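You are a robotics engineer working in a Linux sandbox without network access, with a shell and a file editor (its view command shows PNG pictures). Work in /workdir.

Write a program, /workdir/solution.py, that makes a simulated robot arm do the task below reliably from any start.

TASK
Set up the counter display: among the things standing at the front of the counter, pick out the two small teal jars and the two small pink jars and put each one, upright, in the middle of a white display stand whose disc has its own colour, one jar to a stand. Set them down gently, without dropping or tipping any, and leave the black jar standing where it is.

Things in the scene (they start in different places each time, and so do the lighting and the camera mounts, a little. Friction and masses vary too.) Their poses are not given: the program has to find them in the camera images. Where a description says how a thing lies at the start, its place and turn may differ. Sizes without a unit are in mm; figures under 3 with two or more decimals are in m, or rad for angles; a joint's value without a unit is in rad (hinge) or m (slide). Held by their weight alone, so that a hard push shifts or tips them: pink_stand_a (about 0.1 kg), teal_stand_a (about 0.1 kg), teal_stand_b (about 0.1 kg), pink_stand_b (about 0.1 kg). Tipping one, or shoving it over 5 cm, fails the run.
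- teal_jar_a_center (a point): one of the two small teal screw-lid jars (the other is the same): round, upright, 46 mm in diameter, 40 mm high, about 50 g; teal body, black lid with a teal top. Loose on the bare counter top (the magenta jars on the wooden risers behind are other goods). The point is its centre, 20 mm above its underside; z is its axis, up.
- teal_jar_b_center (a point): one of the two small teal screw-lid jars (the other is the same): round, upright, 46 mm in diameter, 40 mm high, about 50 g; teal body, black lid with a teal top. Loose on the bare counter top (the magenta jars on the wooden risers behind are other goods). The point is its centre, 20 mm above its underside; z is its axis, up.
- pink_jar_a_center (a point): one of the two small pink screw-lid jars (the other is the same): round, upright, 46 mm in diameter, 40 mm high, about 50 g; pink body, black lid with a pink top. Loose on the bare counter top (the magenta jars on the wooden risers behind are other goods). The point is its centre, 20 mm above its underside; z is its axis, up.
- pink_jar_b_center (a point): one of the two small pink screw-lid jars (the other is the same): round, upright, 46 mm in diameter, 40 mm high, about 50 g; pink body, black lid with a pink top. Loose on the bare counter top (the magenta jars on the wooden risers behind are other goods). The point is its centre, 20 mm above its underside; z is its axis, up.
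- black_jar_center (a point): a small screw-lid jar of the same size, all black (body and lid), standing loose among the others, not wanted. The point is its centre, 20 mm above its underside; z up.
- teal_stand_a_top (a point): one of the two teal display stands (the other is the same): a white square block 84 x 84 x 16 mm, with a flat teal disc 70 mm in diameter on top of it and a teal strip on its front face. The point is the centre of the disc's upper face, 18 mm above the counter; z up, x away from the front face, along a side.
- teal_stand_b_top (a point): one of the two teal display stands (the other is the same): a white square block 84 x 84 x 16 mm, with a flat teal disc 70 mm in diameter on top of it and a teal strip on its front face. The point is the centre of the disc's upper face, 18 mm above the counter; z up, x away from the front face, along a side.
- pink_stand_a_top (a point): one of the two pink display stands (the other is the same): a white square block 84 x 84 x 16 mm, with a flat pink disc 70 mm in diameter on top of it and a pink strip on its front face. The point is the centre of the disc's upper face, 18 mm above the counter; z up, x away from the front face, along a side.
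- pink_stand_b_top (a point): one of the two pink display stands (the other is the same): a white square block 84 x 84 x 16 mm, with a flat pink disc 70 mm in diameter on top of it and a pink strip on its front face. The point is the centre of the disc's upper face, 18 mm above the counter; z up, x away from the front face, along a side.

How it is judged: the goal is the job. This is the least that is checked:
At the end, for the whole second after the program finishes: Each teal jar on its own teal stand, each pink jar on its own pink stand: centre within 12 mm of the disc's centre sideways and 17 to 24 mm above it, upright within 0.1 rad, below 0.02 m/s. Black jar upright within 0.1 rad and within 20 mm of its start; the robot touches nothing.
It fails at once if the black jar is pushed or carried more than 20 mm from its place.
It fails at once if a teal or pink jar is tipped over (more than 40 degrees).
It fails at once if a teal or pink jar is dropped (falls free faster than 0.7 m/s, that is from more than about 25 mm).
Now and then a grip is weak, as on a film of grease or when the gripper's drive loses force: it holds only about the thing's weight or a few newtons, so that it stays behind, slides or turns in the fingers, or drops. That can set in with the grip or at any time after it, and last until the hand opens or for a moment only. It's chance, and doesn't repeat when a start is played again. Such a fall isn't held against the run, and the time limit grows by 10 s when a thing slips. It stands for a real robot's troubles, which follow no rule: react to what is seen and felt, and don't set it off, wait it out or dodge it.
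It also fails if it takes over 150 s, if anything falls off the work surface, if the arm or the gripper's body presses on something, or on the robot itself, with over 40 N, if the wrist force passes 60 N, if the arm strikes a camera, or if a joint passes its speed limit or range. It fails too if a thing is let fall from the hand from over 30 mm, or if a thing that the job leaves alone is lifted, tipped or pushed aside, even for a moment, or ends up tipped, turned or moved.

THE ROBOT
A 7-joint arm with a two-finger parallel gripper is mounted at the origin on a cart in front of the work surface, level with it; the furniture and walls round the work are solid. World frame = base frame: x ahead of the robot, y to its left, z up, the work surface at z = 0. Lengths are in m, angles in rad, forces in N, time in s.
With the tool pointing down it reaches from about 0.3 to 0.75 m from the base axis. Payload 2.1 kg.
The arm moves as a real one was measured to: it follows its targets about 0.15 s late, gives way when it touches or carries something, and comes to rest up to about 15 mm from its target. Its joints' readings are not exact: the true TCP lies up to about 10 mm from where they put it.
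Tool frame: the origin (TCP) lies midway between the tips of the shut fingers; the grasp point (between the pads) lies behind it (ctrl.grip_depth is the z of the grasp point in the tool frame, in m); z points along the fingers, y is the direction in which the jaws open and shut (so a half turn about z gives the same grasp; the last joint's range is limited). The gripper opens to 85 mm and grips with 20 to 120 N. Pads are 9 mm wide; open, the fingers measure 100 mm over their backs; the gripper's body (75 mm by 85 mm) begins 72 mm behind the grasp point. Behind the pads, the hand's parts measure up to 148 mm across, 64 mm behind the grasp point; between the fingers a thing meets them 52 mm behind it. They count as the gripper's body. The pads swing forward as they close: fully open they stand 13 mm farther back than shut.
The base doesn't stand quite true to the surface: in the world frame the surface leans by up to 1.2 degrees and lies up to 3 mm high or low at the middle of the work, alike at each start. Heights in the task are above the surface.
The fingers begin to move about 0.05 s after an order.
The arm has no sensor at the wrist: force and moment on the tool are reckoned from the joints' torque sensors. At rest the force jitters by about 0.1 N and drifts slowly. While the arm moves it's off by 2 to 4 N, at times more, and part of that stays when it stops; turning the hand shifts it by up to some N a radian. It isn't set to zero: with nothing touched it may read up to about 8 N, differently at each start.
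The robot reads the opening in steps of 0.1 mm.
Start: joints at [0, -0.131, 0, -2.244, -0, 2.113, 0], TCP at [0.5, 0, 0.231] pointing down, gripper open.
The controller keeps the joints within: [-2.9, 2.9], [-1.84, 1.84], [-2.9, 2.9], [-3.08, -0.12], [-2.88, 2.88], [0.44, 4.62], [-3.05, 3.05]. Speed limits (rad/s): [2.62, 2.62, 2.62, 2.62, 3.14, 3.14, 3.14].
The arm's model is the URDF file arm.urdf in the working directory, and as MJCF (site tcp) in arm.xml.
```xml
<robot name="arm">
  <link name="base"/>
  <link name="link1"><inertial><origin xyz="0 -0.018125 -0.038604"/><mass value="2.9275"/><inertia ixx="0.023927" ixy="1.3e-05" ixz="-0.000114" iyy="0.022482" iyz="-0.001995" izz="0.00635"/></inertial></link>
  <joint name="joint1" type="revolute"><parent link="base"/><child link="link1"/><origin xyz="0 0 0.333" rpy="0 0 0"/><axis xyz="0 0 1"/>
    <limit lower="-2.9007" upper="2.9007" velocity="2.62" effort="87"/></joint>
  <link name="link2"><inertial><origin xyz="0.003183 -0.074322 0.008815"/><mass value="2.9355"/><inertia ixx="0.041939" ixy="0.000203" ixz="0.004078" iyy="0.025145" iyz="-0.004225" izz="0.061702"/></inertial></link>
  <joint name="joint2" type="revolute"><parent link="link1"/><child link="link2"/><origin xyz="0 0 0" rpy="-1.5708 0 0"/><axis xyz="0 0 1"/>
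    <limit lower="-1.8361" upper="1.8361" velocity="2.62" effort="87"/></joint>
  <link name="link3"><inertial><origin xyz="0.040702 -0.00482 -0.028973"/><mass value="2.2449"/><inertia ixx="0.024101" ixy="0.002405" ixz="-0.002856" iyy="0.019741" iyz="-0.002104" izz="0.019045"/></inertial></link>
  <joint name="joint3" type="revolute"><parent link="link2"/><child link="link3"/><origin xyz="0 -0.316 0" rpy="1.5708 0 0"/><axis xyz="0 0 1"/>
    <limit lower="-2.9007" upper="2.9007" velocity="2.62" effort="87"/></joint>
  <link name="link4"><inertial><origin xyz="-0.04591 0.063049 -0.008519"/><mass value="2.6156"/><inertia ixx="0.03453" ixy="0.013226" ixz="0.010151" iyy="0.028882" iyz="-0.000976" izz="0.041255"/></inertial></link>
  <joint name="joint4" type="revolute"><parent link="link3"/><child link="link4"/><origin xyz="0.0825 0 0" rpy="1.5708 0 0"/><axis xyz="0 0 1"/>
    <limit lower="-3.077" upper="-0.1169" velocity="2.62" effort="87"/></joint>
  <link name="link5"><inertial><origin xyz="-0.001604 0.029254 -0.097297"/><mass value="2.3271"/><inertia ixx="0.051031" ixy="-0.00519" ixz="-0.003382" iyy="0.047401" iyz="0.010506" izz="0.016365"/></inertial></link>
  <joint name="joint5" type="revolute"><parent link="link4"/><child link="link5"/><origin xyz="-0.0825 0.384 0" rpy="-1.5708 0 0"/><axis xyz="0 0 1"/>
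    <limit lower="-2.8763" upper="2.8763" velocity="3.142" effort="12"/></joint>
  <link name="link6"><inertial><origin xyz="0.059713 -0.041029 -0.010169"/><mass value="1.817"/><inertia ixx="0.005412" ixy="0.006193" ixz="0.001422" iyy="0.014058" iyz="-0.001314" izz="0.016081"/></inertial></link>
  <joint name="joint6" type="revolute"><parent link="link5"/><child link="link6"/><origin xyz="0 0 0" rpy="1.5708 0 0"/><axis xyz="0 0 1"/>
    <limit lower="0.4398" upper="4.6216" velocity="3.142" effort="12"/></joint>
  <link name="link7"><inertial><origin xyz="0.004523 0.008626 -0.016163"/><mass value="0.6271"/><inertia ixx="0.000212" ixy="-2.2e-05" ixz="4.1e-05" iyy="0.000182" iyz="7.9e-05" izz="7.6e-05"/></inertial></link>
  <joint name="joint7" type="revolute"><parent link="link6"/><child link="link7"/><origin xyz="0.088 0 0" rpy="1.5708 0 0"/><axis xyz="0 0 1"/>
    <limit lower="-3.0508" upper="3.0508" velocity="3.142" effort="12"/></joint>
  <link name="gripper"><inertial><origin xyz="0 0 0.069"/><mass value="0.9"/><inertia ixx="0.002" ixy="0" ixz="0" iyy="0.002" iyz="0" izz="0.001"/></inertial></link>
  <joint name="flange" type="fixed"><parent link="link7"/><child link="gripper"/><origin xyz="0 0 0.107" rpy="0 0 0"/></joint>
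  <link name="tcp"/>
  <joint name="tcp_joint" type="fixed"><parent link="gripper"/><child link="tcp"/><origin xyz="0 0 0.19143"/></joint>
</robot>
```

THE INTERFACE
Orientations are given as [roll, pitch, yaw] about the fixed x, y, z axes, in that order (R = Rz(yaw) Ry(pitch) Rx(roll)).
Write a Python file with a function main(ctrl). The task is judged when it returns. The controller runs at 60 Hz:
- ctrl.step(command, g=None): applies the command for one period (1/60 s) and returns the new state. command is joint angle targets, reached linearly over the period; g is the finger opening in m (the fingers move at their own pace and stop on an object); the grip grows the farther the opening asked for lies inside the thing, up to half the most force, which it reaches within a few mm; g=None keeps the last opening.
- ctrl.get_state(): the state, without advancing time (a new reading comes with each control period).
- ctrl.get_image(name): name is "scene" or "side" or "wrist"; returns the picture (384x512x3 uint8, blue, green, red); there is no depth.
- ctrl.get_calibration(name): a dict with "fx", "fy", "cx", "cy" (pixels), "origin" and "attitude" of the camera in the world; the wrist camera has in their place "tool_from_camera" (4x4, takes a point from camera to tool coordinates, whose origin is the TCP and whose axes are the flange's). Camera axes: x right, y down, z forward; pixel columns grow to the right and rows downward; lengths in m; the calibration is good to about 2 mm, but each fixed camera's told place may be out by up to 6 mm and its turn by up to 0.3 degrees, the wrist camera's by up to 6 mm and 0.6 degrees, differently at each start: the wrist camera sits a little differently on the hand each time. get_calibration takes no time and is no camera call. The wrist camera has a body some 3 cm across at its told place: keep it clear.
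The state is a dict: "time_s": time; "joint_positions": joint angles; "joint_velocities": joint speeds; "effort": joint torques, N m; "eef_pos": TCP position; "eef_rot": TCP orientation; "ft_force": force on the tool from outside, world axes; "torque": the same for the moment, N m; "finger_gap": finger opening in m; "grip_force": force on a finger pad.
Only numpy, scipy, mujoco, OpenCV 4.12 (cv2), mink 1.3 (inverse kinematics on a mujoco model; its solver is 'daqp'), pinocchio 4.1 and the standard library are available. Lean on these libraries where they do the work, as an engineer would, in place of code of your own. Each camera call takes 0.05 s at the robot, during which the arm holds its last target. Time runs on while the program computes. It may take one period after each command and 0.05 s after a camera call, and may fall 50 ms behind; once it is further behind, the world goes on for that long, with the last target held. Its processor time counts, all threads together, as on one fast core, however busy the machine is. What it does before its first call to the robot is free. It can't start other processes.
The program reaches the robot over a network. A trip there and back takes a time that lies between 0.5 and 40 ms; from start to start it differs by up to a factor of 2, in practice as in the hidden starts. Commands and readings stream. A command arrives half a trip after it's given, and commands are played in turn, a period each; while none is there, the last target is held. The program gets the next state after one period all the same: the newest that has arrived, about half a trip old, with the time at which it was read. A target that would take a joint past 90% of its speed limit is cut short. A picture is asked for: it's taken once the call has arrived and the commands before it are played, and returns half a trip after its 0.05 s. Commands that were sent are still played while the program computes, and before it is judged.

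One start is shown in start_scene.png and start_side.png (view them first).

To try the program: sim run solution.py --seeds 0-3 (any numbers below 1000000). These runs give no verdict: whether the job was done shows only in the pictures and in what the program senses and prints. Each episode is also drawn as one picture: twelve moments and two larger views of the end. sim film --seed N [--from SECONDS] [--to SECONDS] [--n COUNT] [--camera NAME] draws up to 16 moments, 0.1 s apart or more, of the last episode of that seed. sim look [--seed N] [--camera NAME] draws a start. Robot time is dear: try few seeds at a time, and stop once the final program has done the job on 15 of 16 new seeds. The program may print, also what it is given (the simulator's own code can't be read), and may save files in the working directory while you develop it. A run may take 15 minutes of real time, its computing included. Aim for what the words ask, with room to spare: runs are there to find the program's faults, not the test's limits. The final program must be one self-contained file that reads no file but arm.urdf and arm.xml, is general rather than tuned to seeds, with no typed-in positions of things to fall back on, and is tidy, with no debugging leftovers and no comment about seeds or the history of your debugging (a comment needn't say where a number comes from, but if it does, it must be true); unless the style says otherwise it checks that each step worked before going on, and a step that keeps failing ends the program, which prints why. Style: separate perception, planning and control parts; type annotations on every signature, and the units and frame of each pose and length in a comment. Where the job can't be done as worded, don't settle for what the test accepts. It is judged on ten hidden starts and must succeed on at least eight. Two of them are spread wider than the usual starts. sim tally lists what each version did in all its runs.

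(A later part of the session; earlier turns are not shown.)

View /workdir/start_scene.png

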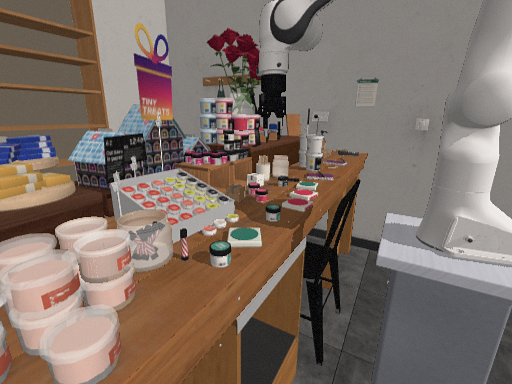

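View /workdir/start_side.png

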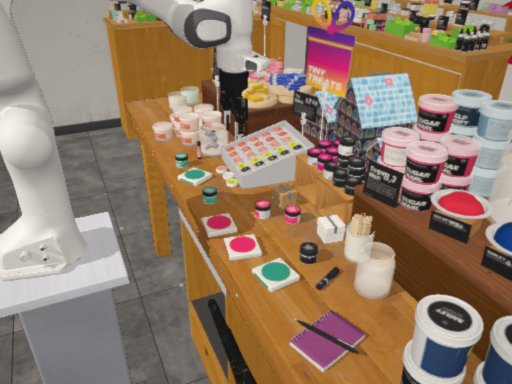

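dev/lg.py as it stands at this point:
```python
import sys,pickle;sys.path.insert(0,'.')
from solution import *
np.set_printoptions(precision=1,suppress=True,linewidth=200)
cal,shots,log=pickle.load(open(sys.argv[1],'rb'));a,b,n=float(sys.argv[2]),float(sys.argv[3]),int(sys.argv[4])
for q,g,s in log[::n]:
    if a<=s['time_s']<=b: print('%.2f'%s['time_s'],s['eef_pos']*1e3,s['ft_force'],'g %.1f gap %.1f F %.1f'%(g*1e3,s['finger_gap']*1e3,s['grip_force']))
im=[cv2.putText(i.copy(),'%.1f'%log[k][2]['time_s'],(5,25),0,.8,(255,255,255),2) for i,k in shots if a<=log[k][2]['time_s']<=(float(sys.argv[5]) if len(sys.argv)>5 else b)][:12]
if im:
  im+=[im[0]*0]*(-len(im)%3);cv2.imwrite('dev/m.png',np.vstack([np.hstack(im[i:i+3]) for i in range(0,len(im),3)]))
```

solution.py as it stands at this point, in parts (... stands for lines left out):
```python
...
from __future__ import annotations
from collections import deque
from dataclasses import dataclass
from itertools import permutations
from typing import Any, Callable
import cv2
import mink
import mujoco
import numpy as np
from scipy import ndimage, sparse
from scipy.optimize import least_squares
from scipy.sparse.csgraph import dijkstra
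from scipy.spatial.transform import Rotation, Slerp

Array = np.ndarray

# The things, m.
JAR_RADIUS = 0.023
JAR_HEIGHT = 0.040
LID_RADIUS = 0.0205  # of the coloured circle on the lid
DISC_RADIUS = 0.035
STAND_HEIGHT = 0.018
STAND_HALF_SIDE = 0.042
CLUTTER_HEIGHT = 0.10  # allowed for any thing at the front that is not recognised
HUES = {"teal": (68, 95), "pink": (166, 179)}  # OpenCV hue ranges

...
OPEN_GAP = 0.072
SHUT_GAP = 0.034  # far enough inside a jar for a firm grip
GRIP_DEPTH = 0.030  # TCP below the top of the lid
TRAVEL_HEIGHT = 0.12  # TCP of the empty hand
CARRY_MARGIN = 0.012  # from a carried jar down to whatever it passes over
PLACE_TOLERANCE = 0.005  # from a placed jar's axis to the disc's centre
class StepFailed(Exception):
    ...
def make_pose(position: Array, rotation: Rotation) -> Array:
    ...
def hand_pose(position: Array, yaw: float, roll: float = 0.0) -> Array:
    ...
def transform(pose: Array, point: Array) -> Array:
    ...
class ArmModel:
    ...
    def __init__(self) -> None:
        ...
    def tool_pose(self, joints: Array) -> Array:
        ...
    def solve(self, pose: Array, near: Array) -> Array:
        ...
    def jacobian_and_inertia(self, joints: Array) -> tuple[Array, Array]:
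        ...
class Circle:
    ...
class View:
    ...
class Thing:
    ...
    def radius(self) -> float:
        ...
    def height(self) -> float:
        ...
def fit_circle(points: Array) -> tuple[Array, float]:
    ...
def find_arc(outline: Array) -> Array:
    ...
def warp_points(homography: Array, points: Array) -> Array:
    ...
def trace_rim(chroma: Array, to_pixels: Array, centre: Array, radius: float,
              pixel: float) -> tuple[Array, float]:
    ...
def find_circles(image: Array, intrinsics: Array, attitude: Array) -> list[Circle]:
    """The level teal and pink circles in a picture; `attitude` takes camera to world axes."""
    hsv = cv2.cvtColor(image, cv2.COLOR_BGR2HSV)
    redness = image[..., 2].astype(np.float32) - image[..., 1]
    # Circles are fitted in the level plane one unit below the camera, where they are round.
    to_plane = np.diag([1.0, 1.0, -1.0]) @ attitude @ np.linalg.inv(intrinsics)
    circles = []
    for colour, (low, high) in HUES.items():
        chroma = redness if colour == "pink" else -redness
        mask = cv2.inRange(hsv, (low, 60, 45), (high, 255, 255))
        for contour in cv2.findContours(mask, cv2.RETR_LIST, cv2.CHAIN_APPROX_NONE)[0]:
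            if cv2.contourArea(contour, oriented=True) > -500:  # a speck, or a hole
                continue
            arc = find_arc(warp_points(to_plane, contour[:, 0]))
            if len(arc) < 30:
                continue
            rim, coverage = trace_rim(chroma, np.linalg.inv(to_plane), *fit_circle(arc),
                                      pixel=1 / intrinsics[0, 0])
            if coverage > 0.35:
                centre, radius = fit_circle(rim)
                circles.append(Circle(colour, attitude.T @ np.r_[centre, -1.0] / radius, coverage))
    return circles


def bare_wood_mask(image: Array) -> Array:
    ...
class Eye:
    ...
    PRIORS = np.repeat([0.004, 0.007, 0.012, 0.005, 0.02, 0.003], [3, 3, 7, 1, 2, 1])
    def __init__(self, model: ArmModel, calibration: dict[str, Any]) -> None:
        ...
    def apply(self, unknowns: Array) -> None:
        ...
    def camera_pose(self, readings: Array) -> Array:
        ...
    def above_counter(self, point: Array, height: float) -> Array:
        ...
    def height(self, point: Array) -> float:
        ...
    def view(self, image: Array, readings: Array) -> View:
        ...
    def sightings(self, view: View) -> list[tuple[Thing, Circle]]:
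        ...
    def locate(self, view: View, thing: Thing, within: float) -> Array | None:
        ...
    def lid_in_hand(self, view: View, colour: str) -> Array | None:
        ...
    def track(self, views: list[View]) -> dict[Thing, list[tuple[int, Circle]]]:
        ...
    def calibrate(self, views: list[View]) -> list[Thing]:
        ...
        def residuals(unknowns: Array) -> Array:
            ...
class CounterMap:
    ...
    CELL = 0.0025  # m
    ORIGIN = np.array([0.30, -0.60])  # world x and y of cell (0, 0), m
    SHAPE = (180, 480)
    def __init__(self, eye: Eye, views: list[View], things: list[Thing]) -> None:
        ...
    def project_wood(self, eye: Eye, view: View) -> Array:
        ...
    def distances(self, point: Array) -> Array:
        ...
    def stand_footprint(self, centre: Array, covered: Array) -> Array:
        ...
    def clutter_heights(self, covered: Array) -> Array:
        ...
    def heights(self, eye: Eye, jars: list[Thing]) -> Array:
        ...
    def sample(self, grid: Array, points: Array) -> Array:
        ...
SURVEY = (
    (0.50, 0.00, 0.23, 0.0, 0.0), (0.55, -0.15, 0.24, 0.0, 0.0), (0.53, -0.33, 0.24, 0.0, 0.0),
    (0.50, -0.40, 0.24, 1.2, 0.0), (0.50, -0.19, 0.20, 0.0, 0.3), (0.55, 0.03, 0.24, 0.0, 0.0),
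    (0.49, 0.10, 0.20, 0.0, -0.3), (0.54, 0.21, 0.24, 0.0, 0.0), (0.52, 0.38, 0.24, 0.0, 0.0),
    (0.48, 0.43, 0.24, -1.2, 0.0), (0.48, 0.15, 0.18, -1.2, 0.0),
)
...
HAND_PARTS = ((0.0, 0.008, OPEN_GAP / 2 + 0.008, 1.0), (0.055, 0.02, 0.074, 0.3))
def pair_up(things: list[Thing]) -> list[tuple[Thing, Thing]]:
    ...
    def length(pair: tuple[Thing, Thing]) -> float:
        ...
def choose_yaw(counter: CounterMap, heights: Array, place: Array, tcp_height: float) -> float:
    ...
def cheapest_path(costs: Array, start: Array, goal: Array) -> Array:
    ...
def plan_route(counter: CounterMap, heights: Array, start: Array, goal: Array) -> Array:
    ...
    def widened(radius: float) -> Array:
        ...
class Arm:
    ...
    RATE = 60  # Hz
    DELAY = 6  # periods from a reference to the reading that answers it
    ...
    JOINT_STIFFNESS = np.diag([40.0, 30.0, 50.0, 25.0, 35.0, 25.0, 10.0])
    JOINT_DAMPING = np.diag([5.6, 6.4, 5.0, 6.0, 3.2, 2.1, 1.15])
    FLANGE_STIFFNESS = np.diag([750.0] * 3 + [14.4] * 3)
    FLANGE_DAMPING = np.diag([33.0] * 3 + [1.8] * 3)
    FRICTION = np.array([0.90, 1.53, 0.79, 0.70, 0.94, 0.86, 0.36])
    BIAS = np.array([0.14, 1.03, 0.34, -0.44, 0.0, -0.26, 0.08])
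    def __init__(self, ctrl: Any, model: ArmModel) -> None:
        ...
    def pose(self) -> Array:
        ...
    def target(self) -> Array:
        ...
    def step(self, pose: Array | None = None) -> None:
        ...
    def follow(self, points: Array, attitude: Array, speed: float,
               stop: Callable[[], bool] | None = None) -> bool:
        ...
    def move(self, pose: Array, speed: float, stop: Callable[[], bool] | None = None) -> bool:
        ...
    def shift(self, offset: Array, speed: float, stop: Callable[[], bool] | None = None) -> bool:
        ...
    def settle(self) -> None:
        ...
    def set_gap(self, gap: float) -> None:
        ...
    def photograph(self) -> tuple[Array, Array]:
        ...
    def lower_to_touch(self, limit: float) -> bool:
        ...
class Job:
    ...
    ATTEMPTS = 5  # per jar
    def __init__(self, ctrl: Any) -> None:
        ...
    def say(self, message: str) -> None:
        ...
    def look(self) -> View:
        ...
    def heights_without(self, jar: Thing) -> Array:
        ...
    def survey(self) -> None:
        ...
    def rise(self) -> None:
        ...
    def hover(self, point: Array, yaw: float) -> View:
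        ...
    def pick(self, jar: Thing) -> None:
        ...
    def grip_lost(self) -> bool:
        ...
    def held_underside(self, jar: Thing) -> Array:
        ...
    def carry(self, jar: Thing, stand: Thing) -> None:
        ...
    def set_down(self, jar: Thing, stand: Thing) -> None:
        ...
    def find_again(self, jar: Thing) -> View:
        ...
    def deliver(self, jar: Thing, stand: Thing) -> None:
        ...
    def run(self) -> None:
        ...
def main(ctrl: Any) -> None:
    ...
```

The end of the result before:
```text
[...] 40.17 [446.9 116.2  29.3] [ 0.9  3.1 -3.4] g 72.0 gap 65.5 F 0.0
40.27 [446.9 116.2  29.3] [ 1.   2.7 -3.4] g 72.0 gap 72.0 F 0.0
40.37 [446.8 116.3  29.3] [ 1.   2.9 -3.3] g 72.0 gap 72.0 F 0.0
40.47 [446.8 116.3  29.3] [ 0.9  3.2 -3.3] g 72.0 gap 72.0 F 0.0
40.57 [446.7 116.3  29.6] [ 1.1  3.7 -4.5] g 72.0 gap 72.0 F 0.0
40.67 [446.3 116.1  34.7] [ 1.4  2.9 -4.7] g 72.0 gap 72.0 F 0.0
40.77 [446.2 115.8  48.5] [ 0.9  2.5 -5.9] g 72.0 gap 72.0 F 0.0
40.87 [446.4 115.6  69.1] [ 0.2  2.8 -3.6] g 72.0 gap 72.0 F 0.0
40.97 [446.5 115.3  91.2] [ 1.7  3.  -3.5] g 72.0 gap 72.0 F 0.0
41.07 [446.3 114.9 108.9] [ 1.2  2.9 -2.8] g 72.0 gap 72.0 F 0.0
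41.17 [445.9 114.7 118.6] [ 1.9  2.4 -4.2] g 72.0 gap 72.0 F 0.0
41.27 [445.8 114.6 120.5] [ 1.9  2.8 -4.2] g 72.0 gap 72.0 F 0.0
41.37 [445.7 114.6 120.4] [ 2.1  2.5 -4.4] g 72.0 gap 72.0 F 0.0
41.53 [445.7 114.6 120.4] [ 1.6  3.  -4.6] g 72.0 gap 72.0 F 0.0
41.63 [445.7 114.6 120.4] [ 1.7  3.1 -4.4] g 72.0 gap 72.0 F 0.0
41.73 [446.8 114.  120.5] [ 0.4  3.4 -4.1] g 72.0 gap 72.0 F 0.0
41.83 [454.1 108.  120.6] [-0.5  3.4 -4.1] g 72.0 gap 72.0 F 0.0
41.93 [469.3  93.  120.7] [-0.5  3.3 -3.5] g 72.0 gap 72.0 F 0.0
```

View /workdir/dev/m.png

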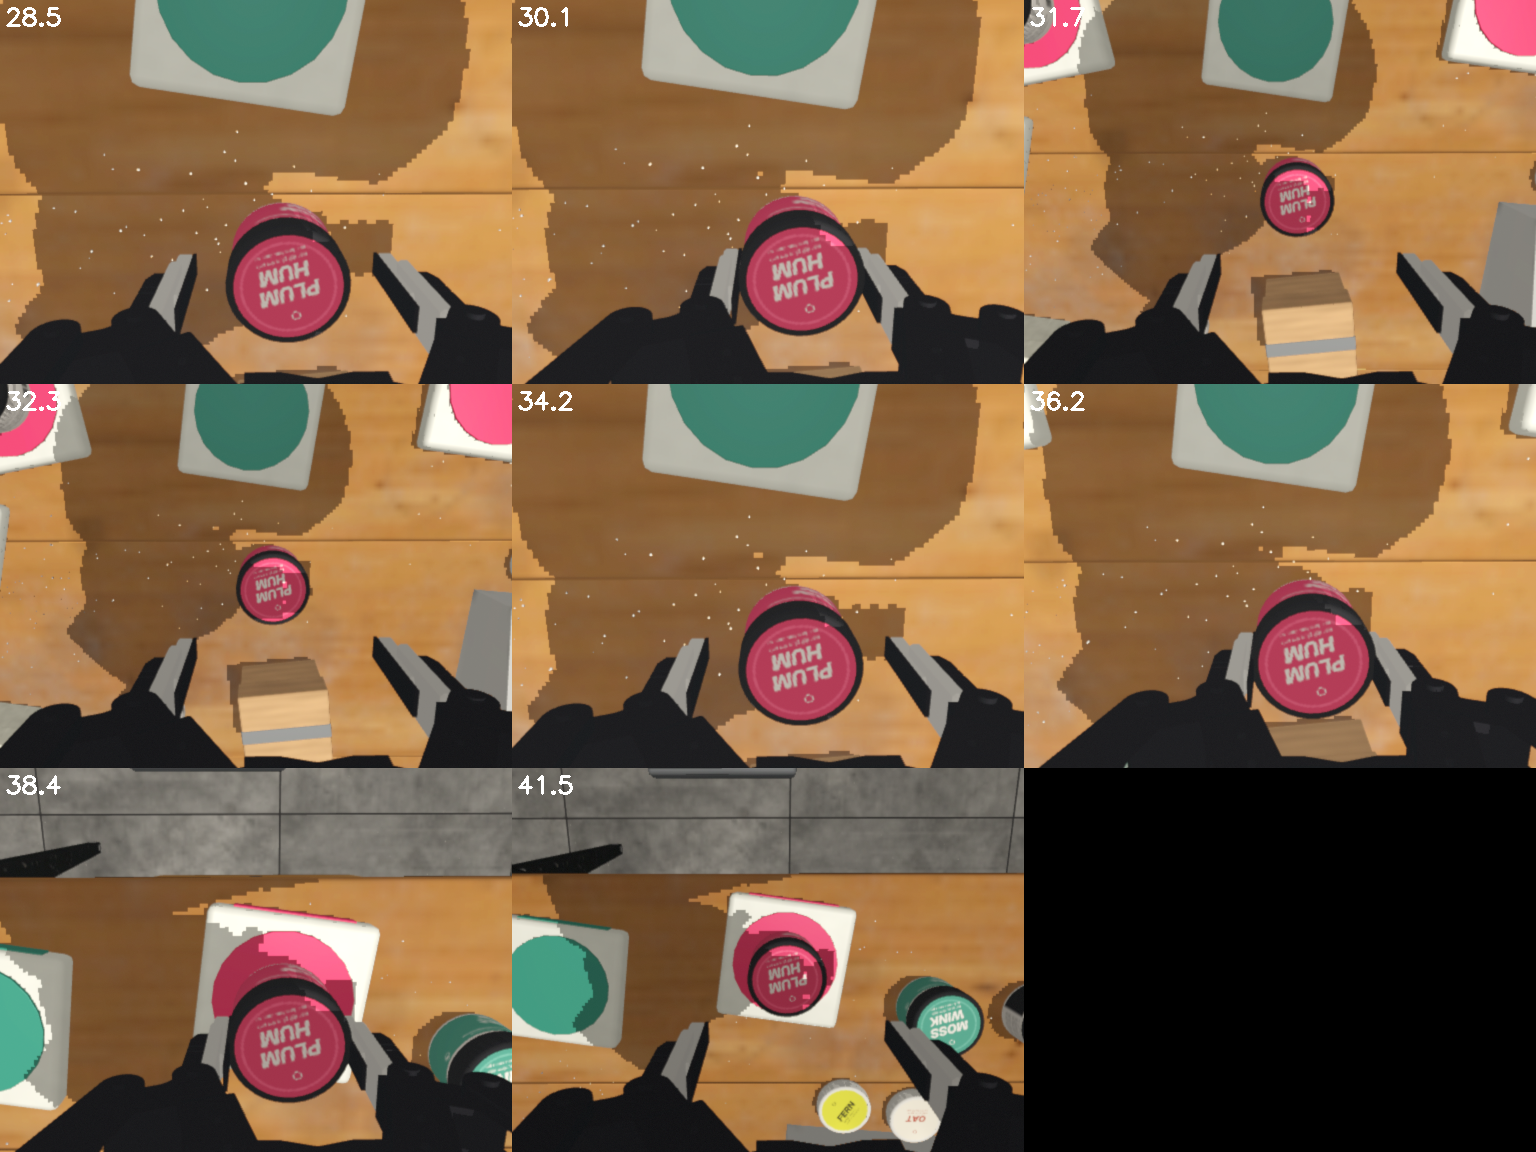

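```bash
cd /workdir; python3 dev/lg.py dev/r_222443987.pkl 41.5 45 6 | cut -c1-90; python3 - <<'E'
s=open('solution.py').read()
s=s.replace('chroma = redness if colour == "pink" else -redness','chroma = np.maximum(redness if colour == "pink" else -redness, 0.0)').replace("LID_RADIUS = 0.0205","LID_RADIUS = 0.020")
open('solution.py','w').write(s)
import pickle,glob,numpy as np,cv2
for f in glob.glob('dev/r_*'):
    cal,shots,log=pickle.load(open(f,'rb'));V=np.abs([s['joint_velocities'] for q,g,s in log])/[2.62,2.62,2.62,2.62,3.14,3.14,3.14]
    print(V.max(0).round(2),[round(log[i][2]['time_s'],1) for i in V.argmax(0)])
    h=cv2.cvtColor(shots[7][0],cv2.COLOR_BGR2HSV)[230:,330:460].reshape(-1,3);h=h[(h[:,1]>90)&(h[:,2]>60)];print([(i,n) for i,n in enumerate(np.bincount(h[:,0])) if n>10 and(i<9 or i>150)])
E
python3 dev/off.py dev/r_*
```

View /workdir/dev/m.png

```text
41.56 [425.5 382.9  17.7] [ 0.7 -2.  -2. ] g 34.0 gap 44.6 F 27.3
41.66 [425.7 382.8  26.4] [-0.1 -2.4 -1.6] g 34.0 gap 44.6 F 27.2
41.76 [425.8 382.9  36.1] [ 0.5 -2.2 -0.3] g 34.0 gap 44.6 F 27.2
41.86 [425.9 382.8  41.6] [-0.3 -2.6 -1.5] g 34.0 gap 44.6 F 27.2
41.96 [425.8 382.7  42.1] [ 0.2 -1.8 -1.8] g 34.0 gap 44.6 F 27.2
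42.06 [425.6 382.5  41.9] [ 0.5 -1.2 -1.7] g 34.0 gap 44.6 F 27.2
42.23 [425.6 382.5  41.9] [ 0.4 -1.4 -1.6] g 34.0 gap 44.6 F 27.2
42.33 [425.6 382.5  41.9] [ 0.5 -1.4 -1.7] g 34.0 gap 44.6 F 27.2
42.42 [425.7 382.7  42.3] [ 0.2 -1.3 -1.5] g 34.0 gap 44.6 F 27.2
42.52 [425.8 382.7  43.3] [ 0.7 -1.5 -2.8] g 34.0 gap 44.6 F 27.2
42.62 [425.3 382.3  45.1] [ 0.1 -1.4 -1.9] g 34.0 gap 44.6 F 27.2
42.73 [426.5 382.   46.3] [-0.2 -2.6 -2.5] g 34.0 gap 44.6 F 27.2
42.83 [430.2 380.3  46.8] [-0.8 -2.  -1.9] g 34.0 gap 44.6 F 27.2
42.92 [435.6 376.7  47.2] [ 0.4 -1.3 -1. ] g 34.0 gap 44.6 F 27.2
43.02 [441.8 371.6  47.3] [-0.5 -2.  -1.1] g 34.0 gap 44.6 F 27.2
43.12 [448.8 365.2  47.1] [-0.4 -1.8 -0.5] g 34.0 gap 44.6 F 27.2
43.23 [456.6 357.4  47. ] [-1.3 -1.5 -1.6] g 34.0 gap 44.6 F 27.2
43.33 [465.6 348.4  46.9] [ 0.6 -1.9 -2.2] g 34.0 gap 44.6 F 27.2
43.42 [475.7 338.2  47. ] [ 0.5 -1.6 -1.1] g 34.0 gap 44.6 F 27.2
43.52 [486.7 326.6  47. ] [-0.3 -1.7 -1.9] g 34.0 gap 44.6 F 27.2
43.62 [495.9 312.   46.9] [ 1.5 -1.7 -1.3] g 34.0 gap 44.6 F 27.2
43.73 [498.4 293.4  46.2] [ 0.  -1.7 -1.6] g 34.0 gap 44.6 F 27.2
43.83 [498.2 273.5  45.5] [ 1.  -1.9 -1.2] g 34.0 gap 44.6 F 27.2
43.92 [498.6 252.9  45.3] [-0.5 -2.4 -1.9] g 34.0 gap 44.6 F 27.2
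44.02 [500.5 235.2  50.1] [ 1.  -3.1 -3.5] g 34.0 gap 44.6 F 27.2
44.12 [500.8 224.1  67.9] [ 0.6 -1.8 -2.2] g 34.0 gap 44.6 F 27.2
44.23 [497.6 212.2  87.1] [ 0.9 -0.2  1.6] g 34.0 gap 44.6 F 27.3
44.33 [492.1 190.1  90.9] [-0.4 -1.5  0.1] g 34.0 gap 44.6 F 27.3
44.42 [489.8 165.1  88.1] [ 0.3 -2.1 -1.1] g 34.0 gap 44.6 F 27.3
44.52 [490.2 144.5  80.8] [ 0.2 -3.7 -0.6] g 34.0 gap 44.6 F 27.2
44.62 [493.5 128.   68.8] [-1.3 -1.8 -6.1] g 34.0 gap 44.6 F 27.2
44.73 [505.6 113.6  65.7] [-0.8 -2.  -2.5] g 34.0 gap 44.6 F 27.2
44.83 [520.8 100.6  65.8] [ 0.1 -2.4 -2. ] g 34.0 gap 44.6 F 27.2
44.92 [534.4  87.3  66.6] [ 1.3 -1.1 -0.5] g 34.0 gap 44.6 F 27.2
[0.36 0.26 0.05 0.4  0.24 0.19 0.72] [7.2, 16.2, 57.0, 13.9, 8.5, 36.3, 16.0]
[(3, np.int64(968)), (4, np.int64(1408)), (5, np.int64(915)), (6, np.int64(775)), (7, np.int64(509)), (8, np.int64(197))]
[0.41 0.34 0.01 0.5  0.24 0.24 0.75] [16.1, 42.3, 20.8, 42.4, 8.4, 48.5, 16.1]
[(1, np.int64(11)), (2, np.int64(26)), (3, np.int64(2041)), (4, np.int64(1704)), (5, np.int64(1110)), (6, np.int64(408)), (7, np.int64(22))]
dev/r_222443987.pkl off [ -0.1   2.7   0.1  -2.6  20.1 -14.4   5.9] plane [-3.   4.3  7.9] mount [-2.1 -4.  -0.1] f 422.0
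  0 L[-0.2  0.   0. ] D[0.3 0.  0. ] D[-0.1  0.1  0. ] L[-0.  -0.1 -0. ]
  1 L[0.1 0.1 0. ] D[-0.2 -0.1 -0. ] D[ 0.3 -0.2  0. ]
  2 L[ 0. -0. -0.] D[ 0.1 -0.   0. ] D[-0.  -0.1 -0. ]
  3 L[-0.1  0.  -0. ] D[0.1 0.2 0. ] D[ 0. -0.  0.]
  4 L[-0.1 -0.   0. ] D[-0.1 -0.   0. ] D[0.4 0.  0. ] L[-0.  0. -0.]
  5 L[-0.1 -0.   0. ] D[ 0.2 -0.1  0. ] D[-0.1 -0.1  0. ] L[ 0.  -0.1  0. ]
  6 L[0. 0. 0.] D[ 0.1 -0.   0. ] D[-0.2  0.1 -0. ] L[ 0.1 -0.1  0. ]
  7 D[ 0.1 -0.1 -0. ] D[-0.3  0.  -0. ] L[ 0.  -0.1  0. ] L[ 0.1 -0.2 -0. ]
  8 D[-0.3 -0.1 -0. ] L[ 0.1 -0.1  0. ]
  9 L[ 0. -0.  0.]
  10 D[-0.1 -0.  -0. ] L[ 0. -0.  0.]
t [126.4 293.3  77.1 101.7] 0.3825
dev/r_222449310.pkl off [ -0.1   5.7   1.8  -1.   20.3 -14.3   4.9] plane [-4.2  4.   7.6] mount [-3.2  2.4  0.7] f 422.2
  0 D[ 0.  0. -0.] L[ 0.  0. -0.] D[-0.1 -0.  -0. ] D[0.1 0.  0. ]
  1 L[ 0.   0.1 -0. ] D[-0.1 -0.1 -0. ] D[ 0.1 -0.1  0. ] L[ 0.1 -0.  -0. ] D[-0.  -0.1 -0. ] L[ 0.1 -0.1  0. ]
  2 D[0.1 0.  0. ] D[ 0. -0.  0.] L[ 0.  0. -0.]
  3 D[0.1 0.1 0. ] D[0. 0. 0.] L[-0.  -0.3 -0. ]
  4 L[-0.  0. -0.] D[-0.   0.1  0. ] D[0.1 0.  0. ] L[-0. -0. -0.] D[ 0. -0.  0.] D[0.  0.1 0.1]
  5 L[-0. -0. -0.] D[-0.1 -0.1 -0. ] L[-0. -0.  0.] D[ 0.1 -0.1  0. ]
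  6 D[-0.1  0.1 -0. ] L[-0.  0.  0.] D[ 0.1  0.  -0. ] D[-0.  0. -0.]
  7 L[-0.  0. -0.] D[-0.1 -0.1 -0. ]
  8 L[0.1 0.  0. ]
  9
  10 L[-0.1 -0.1 -0. ] D[-0. -0. -0.]
t [139.5 328.8  76.8 105.9] 0.3825
```

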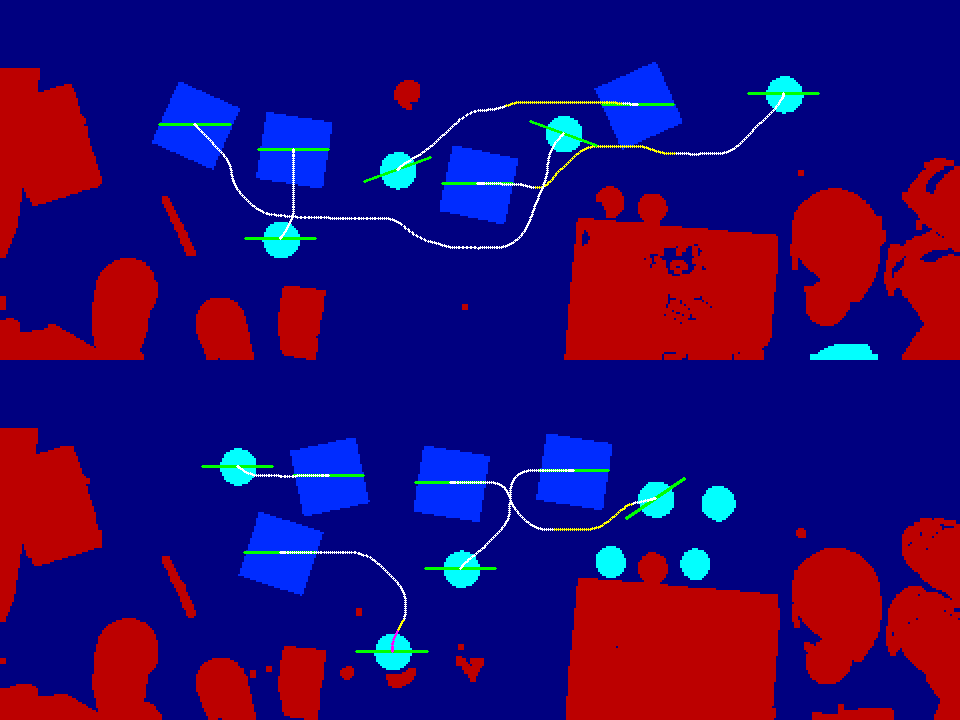

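```bash
cd /workdir; cat > dev/wood.py <<'E'
import sys,glob,pickle,time;sys.path.insert(0,'.')
import solution
from solution import *
rows=[]
def maskf(image,sat,dh):
    hsv=cv2.cvtColor(cv2.blur(image,(3,3)).astype(np.float32)/255,cv2.COLOR_BGR2HSV)
    woody=cv2.inRange(hsv,(16,.35,.15),(44,1,1))>0
    h,s,v=np.median(hsv[woody],axis=0)
    m=cv2.inRange(hsv,(h-5.,sat*s,.3*v),(h+dh,1.,1.))
    return cv2.erode(cv2.morphologyEx(m,cv2.MORPH_CLOSE,np.ones((3,3))),np.ones((3,3)))
for F in sys.argv[1:]:
    cal,shots,log=pickle.load(open(F,'rb'));M=ArmModel()
    if 'wrist' in cal: cal=cal['wrist'];S=[(im,s['joint_positions']) for im,s in shots]
    else: S=[(im,(log[k-1][2]['joint_positions']+log[k][2]['joint_positions'])/2) for im,k in shots[:len(SURVEY)]]
    e=Eye(M,cal);V=[e.view(*s) for s in S];th=e.calibrate(V);C=CounterMap(e,V,th);r=[]
    for sat,dh in((.75,3.),(.82,3.5)):
        solution.bare_wood_mask=lambda im:maskf(im,sat,dh)
        n=np.sum([C.project_wood(e,v) for v in V],0)
        r.append(cv2.resize(np.array([[0,0,255],[0,200,255],[150,150,150],[90,90,90]],np.uint8)[np.minimum(n,3)][20:],None,fx=2,fy=2,interpolation=0))
    rows.append(np.hstack(r))
cv2.imwrite('dev/m.png',np.vstack(rows))
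E
python3 dev/wood.py dev/r_* dev/p2_*
```

View /workdir/dev/m.png

```text
Traceback (most recent call last):
  File "/workdir/dev/wood.py", line 18, in <module>
    n=np.sum([C.project_wood(e,v) for v in V],0)
              ~~~~~~~~~~~~~~^^^^^
  File "/workdir/solution.py", line 385, in project_wood
    return cv2.warpPerspective(bare_wood_mask(view.image), projection @ grid_to_world,
                               ~~~~~~~~~~~~~~^^^^^^^^^^^^
  File "/workdir/dev/wood.py", line 17, in <lambda>
    solution.bare_wood_mask=lambda im:maskf(im,sat,dh)
                                      ~~~~~^^^^^^^^^^^
  File "/workdir/dev/wood.py", line 9, in maskf
    m=cv2.inRange(hsv,(h-5.,sat*s,.3*v),(h+dh,1.,1.))
cv2.error: OpenCV(4.12.0) :-1: error: (-5:Bad argument) in function 'inRange'
> Overload resolution failed:
>  - lowerb is not a numerical tuple
>  - Expected Ptr<cv::UMat> for argument 'lowerb'
```

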